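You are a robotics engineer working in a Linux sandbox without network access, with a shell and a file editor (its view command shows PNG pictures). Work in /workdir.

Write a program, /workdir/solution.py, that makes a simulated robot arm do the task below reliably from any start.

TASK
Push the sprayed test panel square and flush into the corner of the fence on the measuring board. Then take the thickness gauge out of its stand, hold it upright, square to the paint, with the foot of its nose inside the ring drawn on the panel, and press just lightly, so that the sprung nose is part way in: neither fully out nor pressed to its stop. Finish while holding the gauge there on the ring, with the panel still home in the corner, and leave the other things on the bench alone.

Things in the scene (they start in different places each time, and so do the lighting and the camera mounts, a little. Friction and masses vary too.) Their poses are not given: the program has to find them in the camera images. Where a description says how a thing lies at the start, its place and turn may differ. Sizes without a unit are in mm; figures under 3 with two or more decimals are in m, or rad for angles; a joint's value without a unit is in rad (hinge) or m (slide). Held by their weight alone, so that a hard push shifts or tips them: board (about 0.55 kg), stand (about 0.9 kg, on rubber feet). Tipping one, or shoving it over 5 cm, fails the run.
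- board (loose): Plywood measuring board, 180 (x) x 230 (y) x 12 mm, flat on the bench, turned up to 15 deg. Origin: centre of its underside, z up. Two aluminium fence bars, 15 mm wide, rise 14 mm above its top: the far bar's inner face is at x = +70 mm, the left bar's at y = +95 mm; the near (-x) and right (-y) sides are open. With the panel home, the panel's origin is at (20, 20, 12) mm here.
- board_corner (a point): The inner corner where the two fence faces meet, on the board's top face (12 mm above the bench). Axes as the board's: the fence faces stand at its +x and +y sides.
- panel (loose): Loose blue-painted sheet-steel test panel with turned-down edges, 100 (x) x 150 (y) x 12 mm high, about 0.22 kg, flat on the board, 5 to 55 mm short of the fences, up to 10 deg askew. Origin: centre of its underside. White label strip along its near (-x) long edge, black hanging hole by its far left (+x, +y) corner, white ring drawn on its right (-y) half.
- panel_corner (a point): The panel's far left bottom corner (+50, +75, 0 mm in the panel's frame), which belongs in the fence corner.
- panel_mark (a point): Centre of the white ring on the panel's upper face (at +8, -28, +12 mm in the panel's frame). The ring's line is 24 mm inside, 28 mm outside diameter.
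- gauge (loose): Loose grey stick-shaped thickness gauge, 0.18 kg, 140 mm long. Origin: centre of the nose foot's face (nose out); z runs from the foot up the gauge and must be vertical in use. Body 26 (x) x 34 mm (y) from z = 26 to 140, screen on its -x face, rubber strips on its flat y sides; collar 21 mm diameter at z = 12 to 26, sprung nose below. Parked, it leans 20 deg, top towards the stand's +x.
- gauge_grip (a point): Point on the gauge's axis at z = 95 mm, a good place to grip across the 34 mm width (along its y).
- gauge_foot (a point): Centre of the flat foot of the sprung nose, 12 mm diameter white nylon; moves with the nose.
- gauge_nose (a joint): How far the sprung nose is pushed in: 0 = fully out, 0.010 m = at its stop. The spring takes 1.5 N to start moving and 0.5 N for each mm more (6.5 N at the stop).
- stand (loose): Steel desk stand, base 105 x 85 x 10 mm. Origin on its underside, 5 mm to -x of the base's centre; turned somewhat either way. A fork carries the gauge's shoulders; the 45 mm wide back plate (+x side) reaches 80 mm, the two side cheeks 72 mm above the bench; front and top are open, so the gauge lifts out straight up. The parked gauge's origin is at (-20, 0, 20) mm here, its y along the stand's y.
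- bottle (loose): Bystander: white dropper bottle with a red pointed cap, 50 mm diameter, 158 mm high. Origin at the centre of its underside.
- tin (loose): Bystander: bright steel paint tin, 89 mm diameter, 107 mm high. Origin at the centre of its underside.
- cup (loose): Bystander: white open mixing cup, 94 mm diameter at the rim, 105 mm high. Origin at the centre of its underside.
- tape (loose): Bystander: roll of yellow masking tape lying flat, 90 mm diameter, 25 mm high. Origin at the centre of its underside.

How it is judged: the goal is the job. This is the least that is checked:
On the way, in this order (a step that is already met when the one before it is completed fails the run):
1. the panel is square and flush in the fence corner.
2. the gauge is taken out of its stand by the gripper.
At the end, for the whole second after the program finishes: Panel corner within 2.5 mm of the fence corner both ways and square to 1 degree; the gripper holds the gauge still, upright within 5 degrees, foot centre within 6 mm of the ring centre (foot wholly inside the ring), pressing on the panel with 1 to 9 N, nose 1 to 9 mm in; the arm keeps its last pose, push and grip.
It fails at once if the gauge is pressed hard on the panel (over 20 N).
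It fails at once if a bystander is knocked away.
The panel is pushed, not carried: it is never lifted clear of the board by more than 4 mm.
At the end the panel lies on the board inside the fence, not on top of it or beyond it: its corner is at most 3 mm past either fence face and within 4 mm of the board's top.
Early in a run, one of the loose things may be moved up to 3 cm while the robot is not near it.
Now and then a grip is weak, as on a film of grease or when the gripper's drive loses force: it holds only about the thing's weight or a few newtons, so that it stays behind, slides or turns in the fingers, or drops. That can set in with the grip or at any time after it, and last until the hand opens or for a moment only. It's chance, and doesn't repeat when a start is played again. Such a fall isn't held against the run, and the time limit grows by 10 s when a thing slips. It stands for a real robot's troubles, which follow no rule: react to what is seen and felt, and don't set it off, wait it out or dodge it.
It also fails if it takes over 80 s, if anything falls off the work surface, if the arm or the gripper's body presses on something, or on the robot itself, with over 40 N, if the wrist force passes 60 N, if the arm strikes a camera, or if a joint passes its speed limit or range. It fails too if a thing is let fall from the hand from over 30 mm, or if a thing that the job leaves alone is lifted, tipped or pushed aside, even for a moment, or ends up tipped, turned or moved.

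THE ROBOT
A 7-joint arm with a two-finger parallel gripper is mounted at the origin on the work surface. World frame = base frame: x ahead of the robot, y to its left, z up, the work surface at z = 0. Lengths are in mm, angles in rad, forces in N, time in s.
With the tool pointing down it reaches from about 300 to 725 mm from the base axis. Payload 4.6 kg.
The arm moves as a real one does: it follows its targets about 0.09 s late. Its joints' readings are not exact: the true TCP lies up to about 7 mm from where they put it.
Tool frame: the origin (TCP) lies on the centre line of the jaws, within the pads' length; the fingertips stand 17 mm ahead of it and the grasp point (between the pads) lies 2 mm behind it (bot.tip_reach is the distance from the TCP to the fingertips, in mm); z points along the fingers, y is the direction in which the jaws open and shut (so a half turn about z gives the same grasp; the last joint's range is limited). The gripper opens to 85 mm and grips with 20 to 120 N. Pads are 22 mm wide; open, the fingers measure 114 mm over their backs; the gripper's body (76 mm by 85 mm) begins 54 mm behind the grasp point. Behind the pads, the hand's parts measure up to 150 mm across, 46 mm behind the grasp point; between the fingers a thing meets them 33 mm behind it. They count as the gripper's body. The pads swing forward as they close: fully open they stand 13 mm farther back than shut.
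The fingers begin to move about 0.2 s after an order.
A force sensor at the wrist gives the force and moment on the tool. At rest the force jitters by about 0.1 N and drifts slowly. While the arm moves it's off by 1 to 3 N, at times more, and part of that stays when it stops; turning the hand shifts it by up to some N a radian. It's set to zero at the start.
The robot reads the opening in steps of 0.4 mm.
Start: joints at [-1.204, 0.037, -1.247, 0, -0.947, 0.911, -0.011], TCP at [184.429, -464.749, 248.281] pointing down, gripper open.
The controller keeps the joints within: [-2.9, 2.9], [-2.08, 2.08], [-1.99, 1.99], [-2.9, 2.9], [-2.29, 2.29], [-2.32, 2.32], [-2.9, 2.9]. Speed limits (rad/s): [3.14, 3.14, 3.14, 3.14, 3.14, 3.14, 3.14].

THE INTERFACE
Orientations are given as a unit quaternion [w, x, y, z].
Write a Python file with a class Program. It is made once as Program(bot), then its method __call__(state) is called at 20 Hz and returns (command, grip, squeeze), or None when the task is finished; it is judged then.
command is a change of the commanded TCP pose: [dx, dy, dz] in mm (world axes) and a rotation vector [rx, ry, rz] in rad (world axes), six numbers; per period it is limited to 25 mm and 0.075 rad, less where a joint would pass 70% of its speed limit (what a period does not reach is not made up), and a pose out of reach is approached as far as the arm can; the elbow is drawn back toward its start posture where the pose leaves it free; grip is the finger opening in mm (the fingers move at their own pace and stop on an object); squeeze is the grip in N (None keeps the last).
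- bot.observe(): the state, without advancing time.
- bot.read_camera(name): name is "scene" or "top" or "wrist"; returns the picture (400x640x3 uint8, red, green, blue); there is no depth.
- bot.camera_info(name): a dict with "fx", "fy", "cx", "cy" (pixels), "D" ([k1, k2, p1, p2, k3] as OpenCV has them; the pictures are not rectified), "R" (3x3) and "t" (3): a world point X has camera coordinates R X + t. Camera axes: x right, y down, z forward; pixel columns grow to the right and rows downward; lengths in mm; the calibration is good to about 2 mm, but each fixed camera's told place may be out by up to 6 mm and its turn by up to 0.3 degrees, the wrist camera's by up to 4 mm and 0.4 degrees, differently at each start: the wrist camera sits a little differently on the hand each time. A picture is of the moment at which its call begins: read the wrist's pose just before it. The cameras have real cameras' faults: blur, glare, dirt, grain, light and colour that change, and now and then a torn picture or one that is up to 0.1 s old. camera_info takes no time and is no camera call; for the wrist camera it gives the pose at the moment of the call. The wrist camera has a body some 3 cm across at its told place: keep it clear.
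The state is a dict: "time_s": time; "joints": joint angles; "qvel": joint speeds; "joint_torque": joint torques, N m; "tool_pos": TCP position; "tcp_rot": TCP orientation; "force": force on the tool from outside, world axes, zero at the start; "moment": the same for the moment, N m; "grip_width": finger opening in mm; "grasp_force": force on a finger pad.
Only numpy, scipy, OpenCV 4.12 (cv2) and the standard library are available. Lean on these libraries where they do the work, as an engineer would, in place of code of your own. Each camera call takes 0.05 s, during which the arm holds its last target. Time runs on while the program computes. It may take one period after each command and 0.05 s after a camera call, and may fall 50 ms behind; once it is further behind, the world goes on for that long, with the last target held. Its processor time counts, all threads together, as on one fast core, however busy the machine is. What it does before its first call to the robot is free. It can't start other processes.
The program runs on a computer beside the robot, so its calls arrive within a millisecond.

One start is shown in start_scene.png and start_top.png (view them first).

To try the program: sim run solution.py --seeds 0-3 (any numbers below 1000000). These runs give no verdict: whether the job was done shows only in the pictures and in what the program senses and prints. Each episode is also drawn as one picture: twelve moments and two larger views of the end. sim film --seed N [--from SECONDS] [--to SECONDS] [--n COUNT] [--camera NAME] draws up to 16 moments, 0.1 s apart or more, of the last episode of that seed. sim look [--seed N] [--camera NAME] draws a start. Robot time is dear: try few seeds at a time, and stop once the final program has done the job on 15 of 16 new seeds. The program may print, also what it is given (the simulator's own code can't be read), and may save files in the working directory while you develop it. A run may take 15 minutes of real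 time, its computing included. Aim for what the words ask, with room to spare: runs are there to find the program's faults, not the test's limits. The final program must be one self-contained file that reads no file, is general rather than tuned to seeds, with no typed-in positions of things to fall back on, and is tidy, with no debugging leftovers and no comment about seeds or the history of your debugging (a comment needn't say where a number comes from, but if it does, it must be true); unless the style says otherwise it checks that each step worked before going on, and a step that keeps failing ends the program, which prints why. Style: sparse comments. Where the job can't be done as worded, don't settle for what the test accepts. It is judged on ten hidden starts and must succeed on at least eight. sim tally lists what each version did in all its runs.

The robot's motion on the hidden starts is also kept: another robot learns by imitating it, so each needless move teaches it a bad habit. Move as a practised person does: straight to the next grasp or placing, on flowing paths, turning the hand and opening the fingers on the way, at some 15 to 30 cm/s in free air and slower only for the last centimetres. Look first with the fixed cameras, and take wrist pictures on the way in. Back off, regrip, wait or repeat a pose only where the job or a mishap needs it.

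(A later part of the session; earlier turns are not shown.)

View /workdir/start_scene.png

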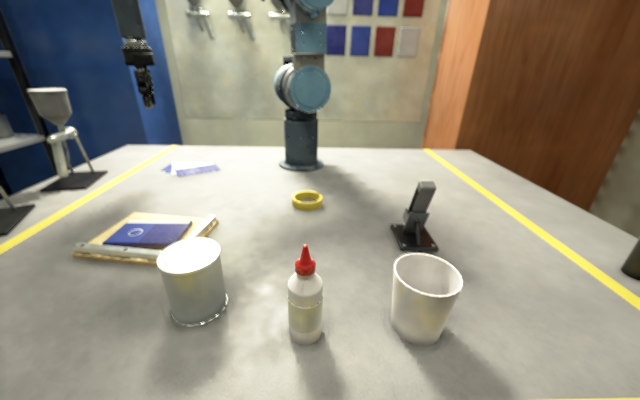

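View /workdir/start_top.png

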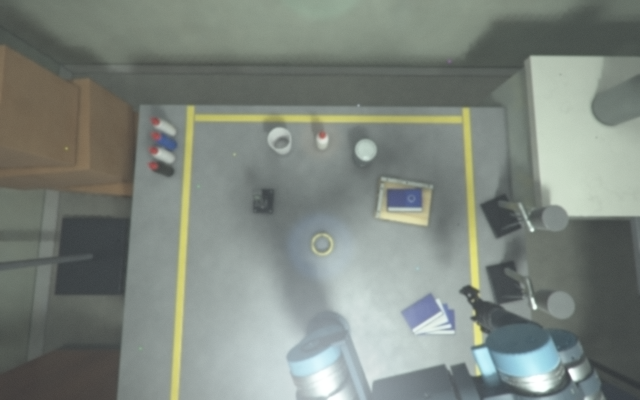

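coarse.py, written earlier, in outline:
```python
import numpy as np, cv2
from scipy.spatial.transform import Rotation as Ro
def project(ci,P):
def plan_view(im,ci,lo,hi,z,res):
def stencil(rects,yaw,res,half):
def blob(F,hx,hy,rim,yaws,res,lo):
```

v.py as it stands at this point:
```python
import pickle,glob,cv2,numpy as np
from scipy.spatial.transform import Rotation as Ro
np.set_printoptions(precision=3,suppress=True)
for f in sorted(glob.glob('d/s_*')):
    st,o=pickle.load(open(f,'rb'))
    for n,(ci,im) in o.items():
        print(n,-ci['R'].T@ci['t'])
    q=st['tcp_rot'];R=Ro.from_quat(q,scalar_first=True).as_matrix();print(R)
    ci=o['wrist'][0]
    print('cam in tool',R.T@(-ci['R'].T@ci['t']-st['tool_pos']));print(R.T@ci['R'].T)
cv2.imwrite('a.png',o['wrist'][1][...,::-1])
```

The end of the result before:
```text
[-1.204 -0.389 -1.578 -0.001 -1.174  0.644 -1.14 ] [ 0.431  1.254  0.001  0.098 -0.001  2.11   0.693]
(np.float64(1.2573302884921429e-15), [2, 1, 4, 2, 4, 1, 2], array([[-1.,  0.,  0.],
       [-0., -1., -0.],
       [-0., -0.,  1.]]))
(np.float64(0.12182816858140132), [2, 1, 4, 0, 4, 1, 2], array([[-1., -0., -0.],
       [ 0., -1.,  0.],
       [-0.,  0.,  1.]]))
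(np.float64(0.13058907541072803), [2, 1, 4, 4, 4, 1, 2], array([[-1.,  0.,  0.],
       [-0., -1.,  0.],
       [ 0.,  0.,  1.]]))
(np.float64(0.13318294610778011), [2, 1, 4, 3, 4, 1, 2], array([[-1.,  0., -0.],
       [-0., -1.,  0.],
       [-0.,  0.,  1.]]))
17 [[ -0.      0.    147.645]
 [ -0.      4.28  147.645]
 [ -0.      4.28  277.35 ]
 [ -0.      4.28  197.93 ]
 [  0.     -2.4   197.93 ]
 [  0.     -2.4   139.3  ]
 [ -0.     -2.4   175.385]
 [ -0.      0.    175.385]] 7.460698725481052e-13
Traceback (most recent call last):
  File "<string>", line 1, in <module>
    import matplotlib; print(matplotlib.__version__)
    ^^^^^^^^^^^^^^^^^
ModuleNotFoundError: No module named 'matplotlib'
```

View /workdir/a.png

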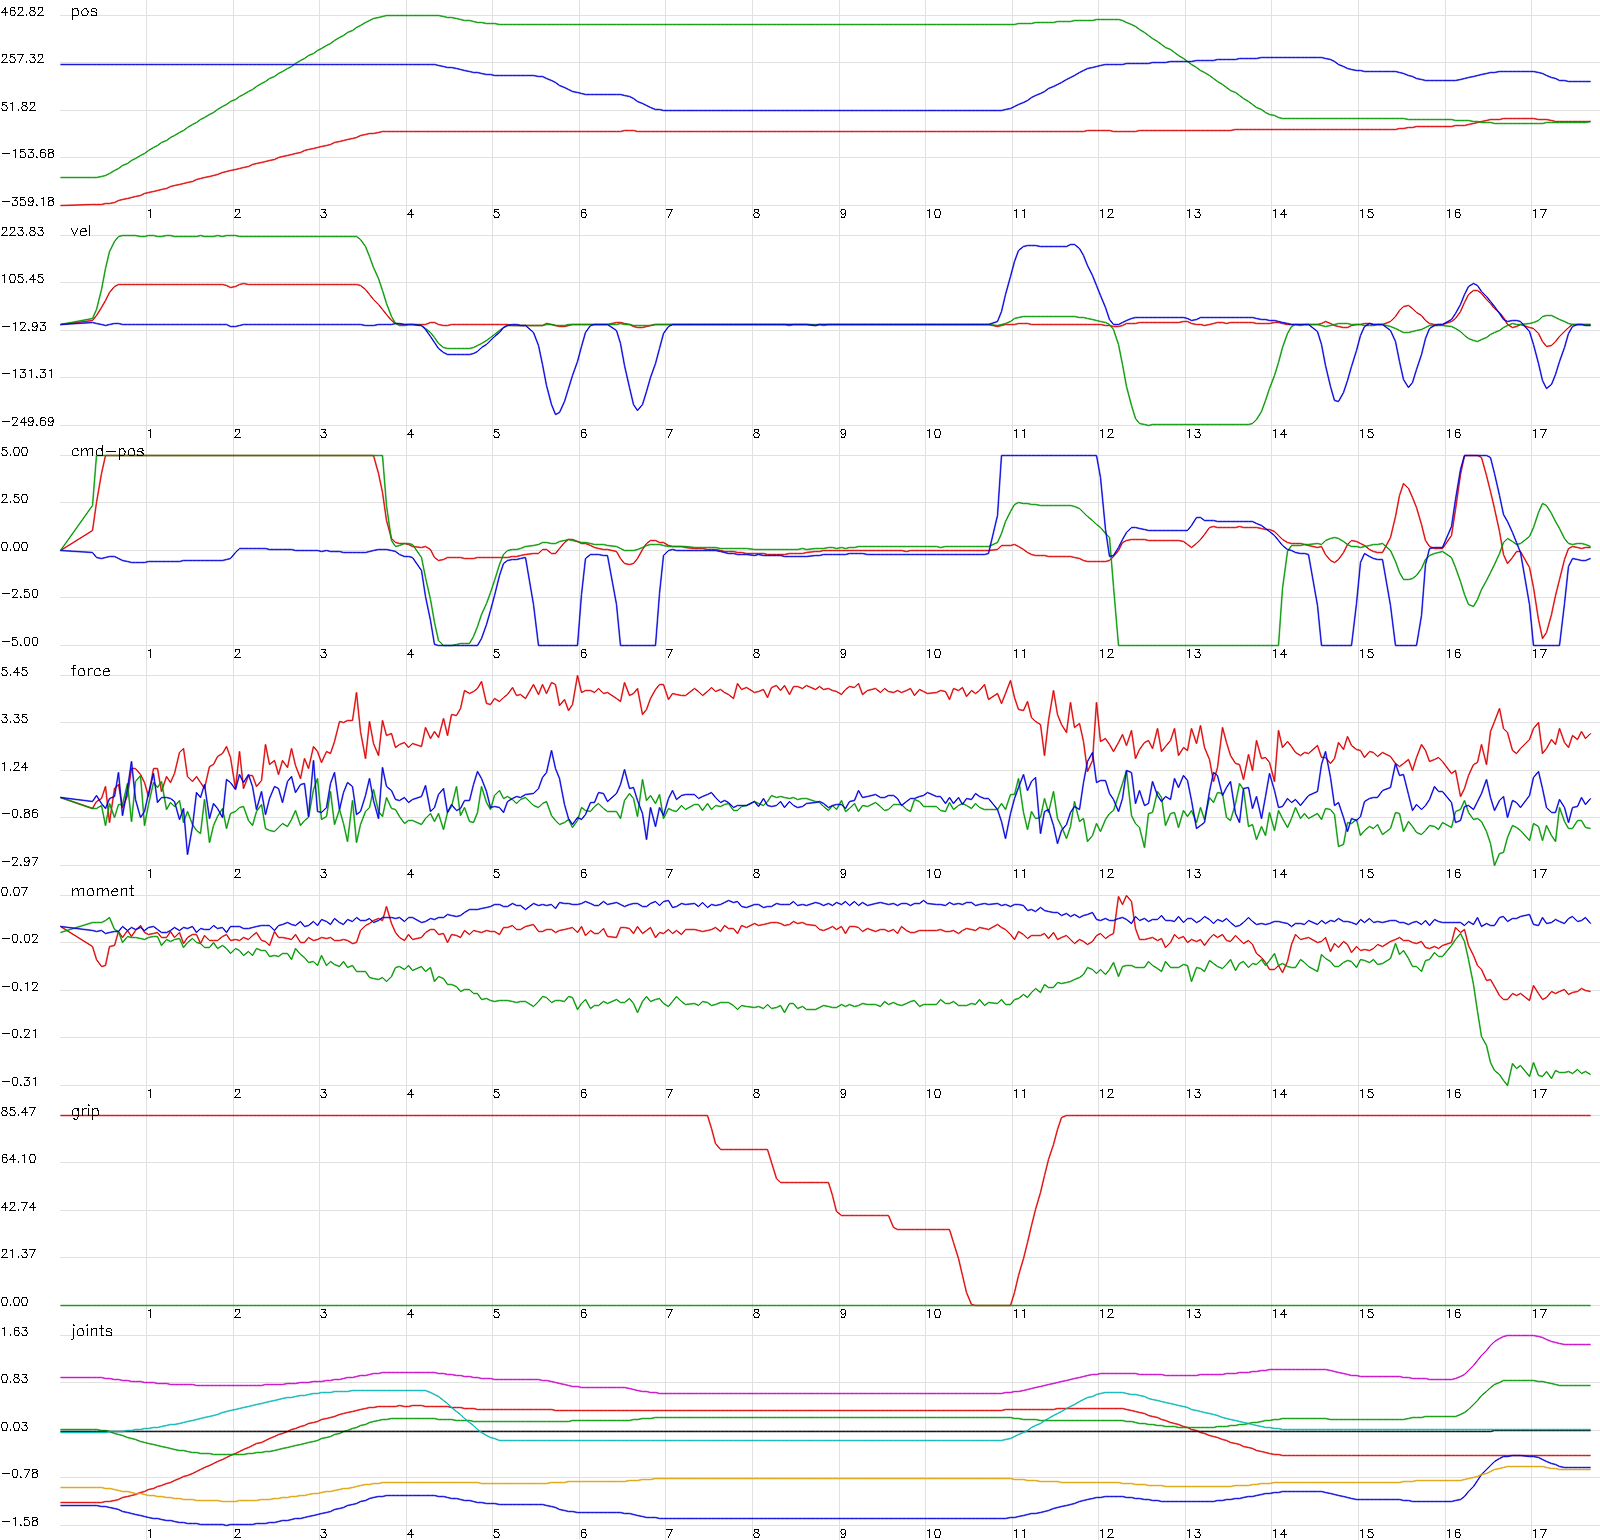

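```bash
cd /workdir; cat > v.py <<'E'
import pickle,cv2,numpy as np
from coarse import *
log,pics=pickle.load(open('d/p1_4223.pkl','rb'))
log2,pics2=pickle.load(open('d/p1_4210.pkl','rb'))
c=[]
for pp,i,box in((pics,2,(80,0,520,270)),(pics,11,(200,30,420,165+65)),(pics,15,(180,0,500,360)),(pics2,15,(200,0,500,360)),(pics,5,(80,270,240,400)),(pics,5,(520,270,640,400)),(pics2,2,(80,270,240,400)),(pics2,2,(520,270,640,400))):
    im=pp[i][4][box[1]:box[3],box[0]:box[2],::-1]; f=min(900/im.shape[1],600/im.shape[0]) if len(c)<2 else min(450/im.shape[1],600/im.shape[0])
    v=np.zeros((600,900 if len(c)<2 else 450,3),np.uint8); r=cv2.resize(im,None,fx=f,fy=f,interpolation=cv2.INTER_CUBIC)[:600,:v.shape[1]]; v[:r.shape[0],:r.shape[1]]=r; c.append(v)
cv2.imwrite('a.png',np.vstack([np.hstack(c[:2]),np.hstack(c[2:6]),np.hstack(c[6:]+c[6:])]))
E
python3 v.py
```

View /workdir/a.png

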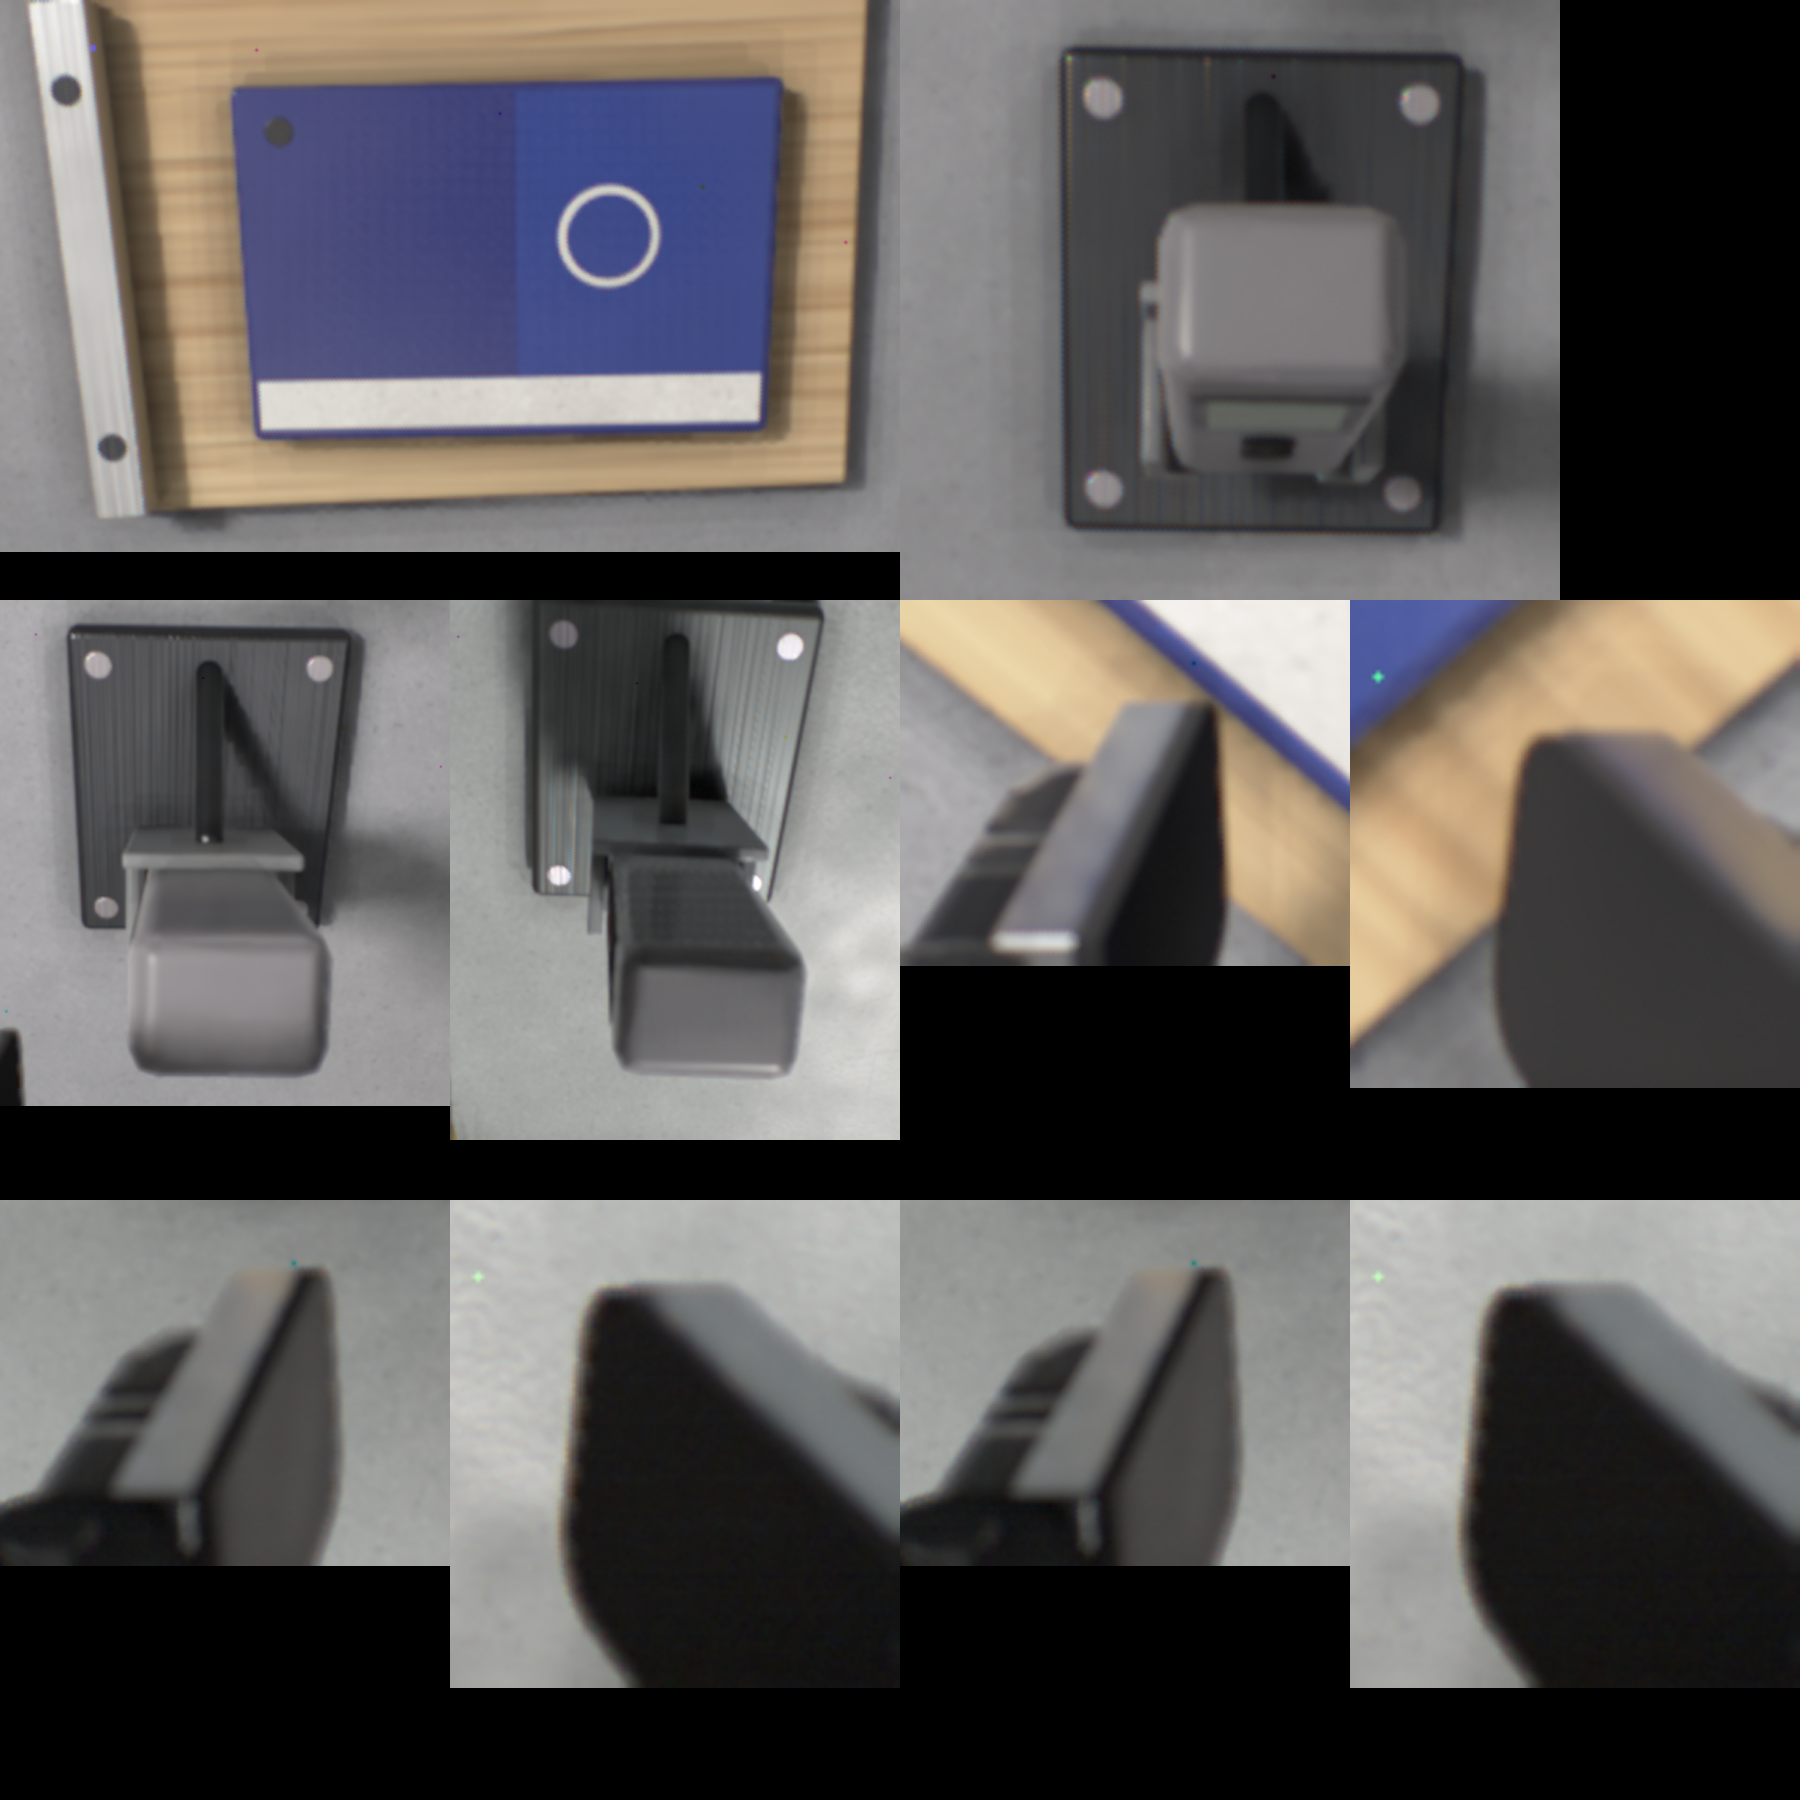

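```bash
cd /workdir; cat > vis.py <<'E'
import cv2
import numpy as np
from scipy.spatial.transform import Rotation

cv2.setNumThreads(1)
EX, EY, EZ = np.eye(3)


def pose(xyz=(0, 0, 0), yaw=0.0, pitch=0.0, roll=0.0):
    T = np.eye(4)
    T[:3, :3] = Rotation.from_euler("ZYX", [yaw, pitch, roll]).as_matrix()
    T[:3, 3] = xyz
    return T


def apply(T, points):
    return np.asarray(points, float) @ T[:3, :3].T + T[:3, 3]


def between(A, B):
    return np.linalg.solve(A, B)


def heading(T):
    return np.arctan2(T[1, 0], T[0, 0])


def unit(v):
    return v / np.maximum(np.linalg.norm(v, axis=-1, keepdims=True), 1e-9)


def corners(lo, hi):
    return np.array(np.meshgrid(*zip(lo, hi))).reshape(3, -1).T


# What the inside of an outline looks like, compared with its outside.
LIGHTER, DARKER, BLUER, YELLOWER, ANY = range(5)


def line(a, b, out, look, out2=None, radius=0.0, step=5.0):
    """Edge samples, one per row: place, tangent, two face normals, rounding, look."""
    a, b = np.array(a, float), np.array(b, float)
    n = max(2, round(np.linalg.norm(b - a) / step))
    rest = np.r_[unit(b - a), out, out if out2 is None else out2, radius, look]
    return np.c_[a + np.outer((np.arange(n) + 0.5) / n, b - a), np.tile(rest, (n, 1))]


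def circle(centre, radius, look, n):
    a = np.arange(n) * 2 * np.pi / n
    out = np.c_[np.cos(a), np.sin(a), np.zeros(n)]
    return np.c_[centre + radius * out, np.cross(EZ, out), out, out, np.zeros(n), np.full(n, look)]


def box(lo, hi, look, radius=0.0, step=5.0):
    ends = np.array([np.add(lo, radius), np.subtract(hi, radius)])
    rows = []
    for i, j, k in ((0, 1, 2), (1, 2, 0), (2, 0, 1)):
        for sj, sk in np.ndindex(2, 2):
            ab = ends.copy()
            ab[:, j], ab[:, k] = ends[sj, j], ends[sk, k]
            rows.append(line(*ab, np.eye(3)[j] * (2 * sj - 1), look, np.eye(3)[k] * (2 * sk - 1), radius, step))
    return np.vstack(rows)


def placed(model, T):
    out = model.copy()
    out[:, :12] = (model[:, :12].reshape(-1, 3) @ T[:3, :3].T).reshape(-1, 12)
    out[:, :3] += T[:3, 3]
    return out


def outline(model, T, eye):
    """The model's silhouette from eye: world points, outward normals, looks."""
    m = placed(model, T)
    n = unit(np.cross(m[:, 3:6], m[:, :3] - eye))
    n *= np.sign((n * (m[:, 6:9] + m[:, 9:12])).sum(1))[:, None]
    seen = ((n * m[:, 6:9]).sum(1) > 0) & ((n * m[:, 9:12]).sum(1) > 0)
    return (m[:, :3] + n * m[:, 12:13])[seen], n[seen], m[seen, 13].astype(int)


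class View:
    """A picture as lightness and blueness, with the camera that took it."""

    def __init__(self, image, info, shift=0.0):
        self.image = image
        self.R = info["R"]
        self.eye = -self.R.T @ info["t"] + shift
        self.focal = np.array([info["fx"], info["fy"]])
        self.centre = np.array([info["cx"], info["cy"]])
        self.k1 = info["D"][0]
        mix = np.array([[1 / 3, 1 / 3, 1 / 3], [-0.5, -0.5, 1]], np.float32)
        self.tones = cv2.GaussianBlur(cv2.transform(cv2.medianBlur(image, 3).astype(np.float32), mix), (0, 0), 0.8)
        self.clear = np.zeros(image.shape[:2], np.uint8)
        self.clear[4:-4, 4:-4] = 1

    def project(self, points):
        c = (points - self.eye) @ self.R.T
        n = c[..., :2] / np.maximum(c[..., 2:], 1.0)
        return n * (1 + self.k1 * (n * n).sum(-1, keepdims=True)) * self.focal + self.centre

    def hide(self, points):
        cv2.fillConvexPoly(self.clear, cv2.convexHull(np.int32(np.clip(self.project(points), -9999, 9999))), 0)

    def shows(self, uv):
        h, w = self.clear.shape
        return self.clear[np.clip(uv[..., 1], 0, h - 1).astype(int), np.clip(uv[..., 0], 0, w - 1).astype(int)] > 0

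    def onto(self, points, z):
        ray = points - self.eye
        return self.eye + ray * ((z - self.eye[2]) / ray[..., 2:])

    def search(self, model, guesses, reach, z, res):
        """Slide each guess over the bench by up to reach (x, y); returns the score maps."""
        shapes = []
        for T in guesses:
            p, n, look = outline(model, T, self.eye)
            flat = self.onto(p, z)
            along = self.onto(p + np.cross(n, unit(p - self.eye)), z) - flat
            across = np.cross(along, EZ)
            across *= np.sign((across * (self.onto(p + n, z) - flat)).sum(1))[:, None]
            bearing = np.round(np.arctan2(across[:, 1], across[:, 0]) * 12 / np.pi).astype(int) % 24
            shapes.append((np.round(flat[:, :2] / res).astype(int), bearing, look))
        cells = np.vstack([s[0] for s in shapes])
        lo, size = cells.min(0), 2 * np.round(np.divide(reach, res)).astype(int) + 1
        first = lo - size // 2
        X, Y = np.meshgrid(*map(np.arange, first, cells.max(0) + size // 2 + 1), indexing="ij")
        uv = self.project(np.dstack([X * res, Y * res, np.full(X.shape, z)])).astype(np.float32)
        pixel = abs(self.eye[2] - z) / self.focal[0]
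        tones = cv2.GaussianBlur(self.tones, (0, 0), res / pixel / 2) if res > 1.5 * pixel else self.tones
        plan = cv2.GaussianBlur(cv2.remap(tones, uv, None, cv2.INTER_LINEAR, borderMode=cv2.BORDER_REPLICATE), (0, 0), 0.7)
        gx, gy = cv2.Sobel(plan, -1, 0, 1), cv2.Sobel(plan, -1, 1, 0)
        size2 = gx * gx + gy * gy
        floor = 8 * np.median(size2[::3, ::3], axis=(0, 1)) + 30
        gain = self.shows(uv)[..., None] * size2 / (size2 + floor)
        gx, gy = (g / np.sqrt(size2 + 1e-6) for g in (gx, gy))
        cache = {}

        def response(bearing, look):
            if look == ANY:
                return np.maximum.reduce([response(bearing, k) for k in range(ANY)])
            a, k = bearing * np.pi / 12, look // 2
            c = np.maximum((2 * (look % 2) - 1) * (gx[..., k] * np.float32(np.cos(a)) + gy[..., k] * np.float32(np.sin(a))), 0)
            c *= c
            return c * c * c * gain[..., k]

        scores = np.zeros((len(guesses), *size), np.float32)
        for score, (cell, bearings, looks) in zip(scores, shapes):
            for (i, j), key in zip(cell - lo, zip(bearings, looks)):
                if key not in cache:
                    cache[key] = response(*key)
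                score += cache[key][i:i + size[0], j:j + size[1]]
            score /= len(cell)
        return scores

    def find(self, model, guesses, reach, z, res):
        scores = self.search(model, guesses, reach, z, res)
        k, *cell = np.unravel_index(scores.argmax(), scores.shape)
        shift = (np.array(cell) - np.array(scores.shape[1:]) // 2) * res
        return pose([*shift, 0]) @ guesses[k], scores.max()

    def edges(self, model, T, span):
        """For each silhouette point, how far (mm) outward the picture has its edge."""
        p, n, look = outline(model, T, self.eye)
        uv = self.project(p)
        d = self.project(p + n) - uv
        scale = np.linalg.norm(d, axis=1)
        steps = np.arange(-span - 2, span + 3)
        path = uv[:, None] + steps[:, None] * unit(d)[:, None]
        keep = self.shows(path[:, [0, span + 2, -1]]).all(1)
        p, n, look, scale, path = (a[keep] for a in (p, n, look, scale, path))
        if not len(p):
            return p, n, scale, scale, scale
        profile = cv2.remap(self.tones, path.astype(np.float32), None, cv2.INTER_LINEAR)
        g = profile[:, 2:] - profile[:, :-2]
        rows = np.arange(len(p))
        g = np.stack([-g[..., 0], g[..., 0], -g[..., 1], g[..., 1], np.hypot(g[..., 0], 1.5 * g[..., 1])])[look, rows]
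        peak = (g[:, 1:-1] >= g[:, 2:]) & (g[:, 1:-1] > g[:, :-2]) & (g[:, 1:-1] > 2.5)
        k = (peak * g[:, 1:-1] * np.exp(-0.7 * (steps[2:-2] / span) ** 2)).argmax(1)
        a, b, c = g[rows, k], g[rows, k + 1], g[rows, k + 2]
        offset = k - span + np.clip(0.5 * (a - c) / np.minimum(a - 2 * b + c, -1e-6), -1, 1)
        return p, n, scale, offset / scale, peak[rows, k] * b * b / (b * b + 30)

    def fit(self, model, start, sigma, spans=(9, 5, 3), prior=None):
        """Refine a pose on the picture's edges; returns it, the share and number of points that agree."""
        T, prior = start.copy(), start if prior is None else prior
        stiffness = np.diag(1 / np.square(sigma))
        for span in spans:
            p, n, scale, offset, weight = self.edges(model, T, span)
            if len(p) < 8:
                return start, 0.0, 0
            n = n @ T[:3, :3]
            J = np.c_[n, np.cross((p - T[:3, 3]) @ T[:3, :3], n)] * scale[:, None]
            back = between(T, prior)
            pull = stiffness @ np.r_[back[:3, 3], Rotation.from_matrix(back[:3, :3]).as_rotvec()]
            miss = offset * scale
            for width in np.geomspace(span, max(0.7, span / 6), 5):
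                w = 0.5 * weight / (1 + (miss / width) ** 2) ** 2
                step = np.linalg.solve(J.T * w @ J + stiffness, J.T * w @ (offset * scale) + pull)
                miss = offset * scale - J @ step
            move = pose(step[:3])
            move[:3, :3] = Rotation.from_rotvec(step[3:]).as_matrix()
            T = T @ move
        good = (abs(miss) < 1.2) & (weight > 0.3)
        return T, good.mean(), good.sum()
E
cat > models.py <<'E'
from vis import *
PANEL = np.vstack([
    box((-50, -75, 0), (50, 75, 12), BLUER, 1.0),
    circle((8, -28, 12), 14, LIGHTER, 20), circle((8, -28, 12), 12, DARKER, 20)])
BOARD = np.vstack([
    box((-90, -115, 0), (90, 115, 12), YELLOWER)])
STAND = box((-47.5, -42.5, 0), (57.5, 42.5, 10), DARKER, 1.0)
GAUGE = box((-13, -17, 26), (13, 17, 140), ANY, 3.5, 3.0)
PARKED = pose((-20, 0, 20), pitch=np.radians(20))
def pads(w):
    tip=4.0
    return np.vstack([np.vstack([line((-4, s*w/2, tip), (8, s*w/2, tip), -s*EY, DARKER, step=1.0),
       line((11, s*(w/2+.5), tip), (11, s*(w/2+6), tip), EX, DARKER, step=.7)]) for s in (-1,1)])
def hand_pose(st):
    T=pose(st['tool_pos']);T[:3,:3]=Rotation.from_quat(st['tcp_rot'],scalar_first=True).as_matrix();return T
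def draw(v,items,f=1,img=None):
    im=cv2.resize(v.image[...,::-1],None,fx=f,fy=f,interpolation=cv2.INTER_CUBIC)
    for m,T in items:
        p,n,l=outline(m,T,v.eye)
        for u in v.project(p):
            if abs(u).max()<2000: cv2.circle(im,tuple(np.int32(((u+.5)*f-.5)*8)),6,(0,0,255),-1,cv2.LINE_AA,3)
    return im
def sheet(c,n,fn='a.png'):
    c=list(c)
    while len(c)%n: c.append(c[0]*0)
    cv2.imwrite(fn,np.vstack([np.hstack(c[i:i+n]) for i in range(0,len(c),n)]))
def show(T): return np.round(np.r_[T[:3,3],np.degrees(Rotation.from_matrix(T[:3,:3]).as_euler('ZYX'))],2)
def plan(v,T,hx,hy,z,res=.25):
    X,Y=np.meshgrid(np.arange(hx,-hx,-res),np.arange(hy,-hy,-res),indexing='ij')
    uv=v.project(apply(T,np.dstack([X,Y,X*0+z]))).astype(np.float32)
    im=cv2.remap(v.image[...,::-1].copy(),uv,None,cv2.INTER_CUBIC)
    for a in range(-hx//10*10,hx,10): cv2.putText(im,'-%d'%a if 0 else '_%d'%a,(0,int((hx-a)/res)),0,.35,(0,0,255))
    return im
np.set_printoptions(suppress=True,linewidth=170,precision=2)
E
cat > t1.py <<'E'
from models import *
import pickle,time
st,o=pickle.load(open('d/s_0_870.pkl','rb')); ci=o['top'][0]
c=[]
for s in range(60):
    v=View(cv2.imread(f'lk/top_{s}.png')[...,::-1].copy(),ci)
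    t=time.time()
    P,sp=v.find(PANEL[::2],[pose((550,0,12),a) for a in np.radians(np.arange(-24,25,6))],(200,400),24,4)
    v.hide(apply(P,corners((-80,-105,0),(80,105,12))))
    gs=[pose((550,0,0),a) for a in np.radians(np.arange(-56,57,8))]
    sc=v.search(STAND,gs,(200,400),10,4); S,ss=v.find(STAND,gs,(200,400),10,4)
    m=sc.max(0); i,j=np.unravel_index(m.argmax(),m.shape); m[max(0,i-12):i+12,max(0,j-12):j+12]=0
    print(s,show(P)[[0,1,3]],round(sp,2),show(S)[[0,1,3]],round(ss,2),round(m.max(),2),round(time.time()-t,2))
    c.append(draw(v,[(PANEL[::2],P),(STAND,S)],1.2)[140:330,280:540])
sheet(c,8)
E
python3 t1.py
```

View /workdir/a.png

```text
0 [550. 176.  -6.] 0.65 [ 526. -132.   -8.] 0.62 0.38 0.26
1 [ 634. -172.    6.] 0.66 [658. 232.   0.] 0.61 0.44 0.3
2 [574. 124. -18.] 0.69 [ 470. -120.  -24.] 0.6 0.48 0.23
3 [ 638. -192.    0.] 0.71 [662. 144.   0.] 0.7 0.45 0.17
4 [518. 236. -18.] 0.68 [ 494. -212.  -32.] 0.76 0.37 0.23
5 [ 614. -208.   -6.] 0.66 [538. 180. -16.] 0.77 0.38 0.21
6 [518. 272. -18.] 0.67 [ 674. -104.   16.] 0.58 0.28 0.17
7 [ 558. -120.  -18.] 0.72 [714. 172.  16.] 0.62 0.6 0.17
8 [550. 220.   0.] 0.65 [ 542. -192.  -16.] 0.6 0.29 0.17
9 [ 550. -144.   -6.] 0.69 [490. 292.  56.] 0.69 0.35 0.17
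10 [614. 164.  -6.] 0.61 [ 566. -160.    0.] 0.7 0.36 0.17
11 [442. 100. -18.] 0.6 [ 522. -292.  -48.] 0.58 0.25 0.16
12 [ 518. -296.  -18.] 0.66 [630. 244. -24.] 0.7 0.37 0.18
13 [ 558. -128.  -18.] 0.69 [510. 236. -16.] 0.61 0.31 0.17
14 [ 514. -256.   12.] 0.67 [698. 244.   0.] 0.74 0.59 0.17
15 [598. 176. -18.] 0.71 [ 490. -184.  -16.] 0.62 0.61 0.23
16 [ 598. -284.  -18.] 0.68 [614. 212.  32.] 0.68 0.36 0.21
17 [502. 256. -18.] 0.7 [ 518. -292.  -16.] 0.66 0.37 0.17
18 [ 498. -320.   -6.] 0.66 [586. 248.  16.] 0.61 0.33 0.17
19 [474. -88. -12.] 0.6 [590. 240. -24.] 0.66 0.34 0.23
20 [ 582. -268.   -6.] 0.69 [494. 200.  32.] 0.57 0.36 0.27
21 [606.  92.   0.] 0.7 [ 594. -192.  -16.] 0.67 0.58 0.25
22 [ 602. -316.    0.] 0.64 [726.  96.  40.] 0.58 0.58 0.17
23 [510. 184. -24.] 0.7 [558. -48. -16.] 0.67 0.51 0.17
24 [ 486. -264.  -18.] 0.67 [634. 164. -48.] 0.63 0.31 0.18
25 [462. 204.  -6.] 0.67 [ 598. -224.   32.] 0.67 0.62 0.17
26 [566. 116.  12.] 0.69 [ 490. -120.  -24.] 0.55 0.31 0.18
27 [494. -64.  -6.] 0.61 [ 686. -232.    0.] 0.7 0.65 0.25
28 [478. 236.  -6.] 0.66 [706.  76. -48.] 0.63 0.59 0.33
29 [586. 120.   0.] 0.68 [ 650. -228.    0.] 0.68 0.49 0.3
30 [590. 132.  12.] 0.67 [654. -72. -16.] 0.69 0.42 0.27
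31 [ 574. -264.   -6.] 0.67 [566.  88. -16.] 0.53 0.28 0.33
32 [506. -68.  -6.] 0.65 [618. 152.   0.] 0.58 0.32 0.32
33 [ 634. -168.  -18.] 0.7 [658. 252.  -8.] 0.61 0.33 0.31
34 [454. 244.  12.] 0.66 [ 542. -208.   16.] 0.73 0.61 0.21
35 [ 502. -140.   24.] 0.64 [594. 212.  16.] 0.57 0.34 0.18
36 [490. 124.   0.] 0.7 [706.   8. -16.] 0.61 0.6 0.2
37 [ 610. -280.    0.] 0.7 [546. 264.   0.] 0.69 0.4 0.19
38 [566.  80.   6.] 0.68 [ 494. -292.  -32.] 0.7 0.6 0.2
39 [ 482. -108.  -12.] 0.6 [490. 124.   0.] 0.66 0.46 0.18
40 [ 482. -172.  -12.] 0.68 [506. 152. -16.] 0.76 0.37 0.18
41 [570. 152.   6.] 0.65 [ 666. -112.   16.] 0.7 0.45 0.26
42 [494. 272.  12.] 0.61 [618. -84.  16.] 0.69 0.64 0.24
43 [486. 208.   6.] 0.66 [ 598. -312.  -16.] 0.52 0.3 0.19
44 [498. 244.  24.] 0.67 [ 522. -128.  -16.] 0.66 0.48 0.19
45 [498. 300.   0.] 0.61 [ 626. -264.  -24.] 0.55 0.38 0.19
46 [622. 164.  12.] 0.63 [ 606. -292.   16.] 0.59 0.25 0.21
47 [474. 240. -12.] 0.66 [ 498. -312.   24.] 0.58 0.55 0.31
48 [490. 140.   0.] 0.7 [ 610. -268.  -16.] 0.67 0.51 0.33
49 [470. 272.  12.] 0.7 [750.  76.  48.] 0.67 0.62 0.34
50 [594. 192.  12.] 0.65 [558. -76.   0.] 0.58 0.39 0.36
51 [ 578. -148.  -18.] 0.69 [554. 304.  24.] 0.54 0.44 0.35
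52 [518. -44. -24.] 0.68 [574. 256. -32.] 0.72 0.34 0.32
53 [ 610. -172.   18.] 0.66 [482. 132.  24.] 0.68 0.37 0.33
54 [ 510. -240.   -6.] 0.71 [634. 164. -16.] 0.68 0.47 0.32
55 [ 638. -104.  -18.] 0.7 [542. 216.  48.] 0.65 0.38 0.21
56 [510. 232.  18.] 0.69 [ 586. -152.    0.] 0.66 0.38 0.17
57 [498. 196.   0.] 0.69 [ 530. -192.   16.] 0.65 0.38 0.17
58 [ 562. -148.   -6.] 0.67 [638. 252.   0.] 0.71 0.3 0.17
59 [ 514. -264.  -18.] 0.69 [522. 260.  48.] 0.68 0.6 0.16
```

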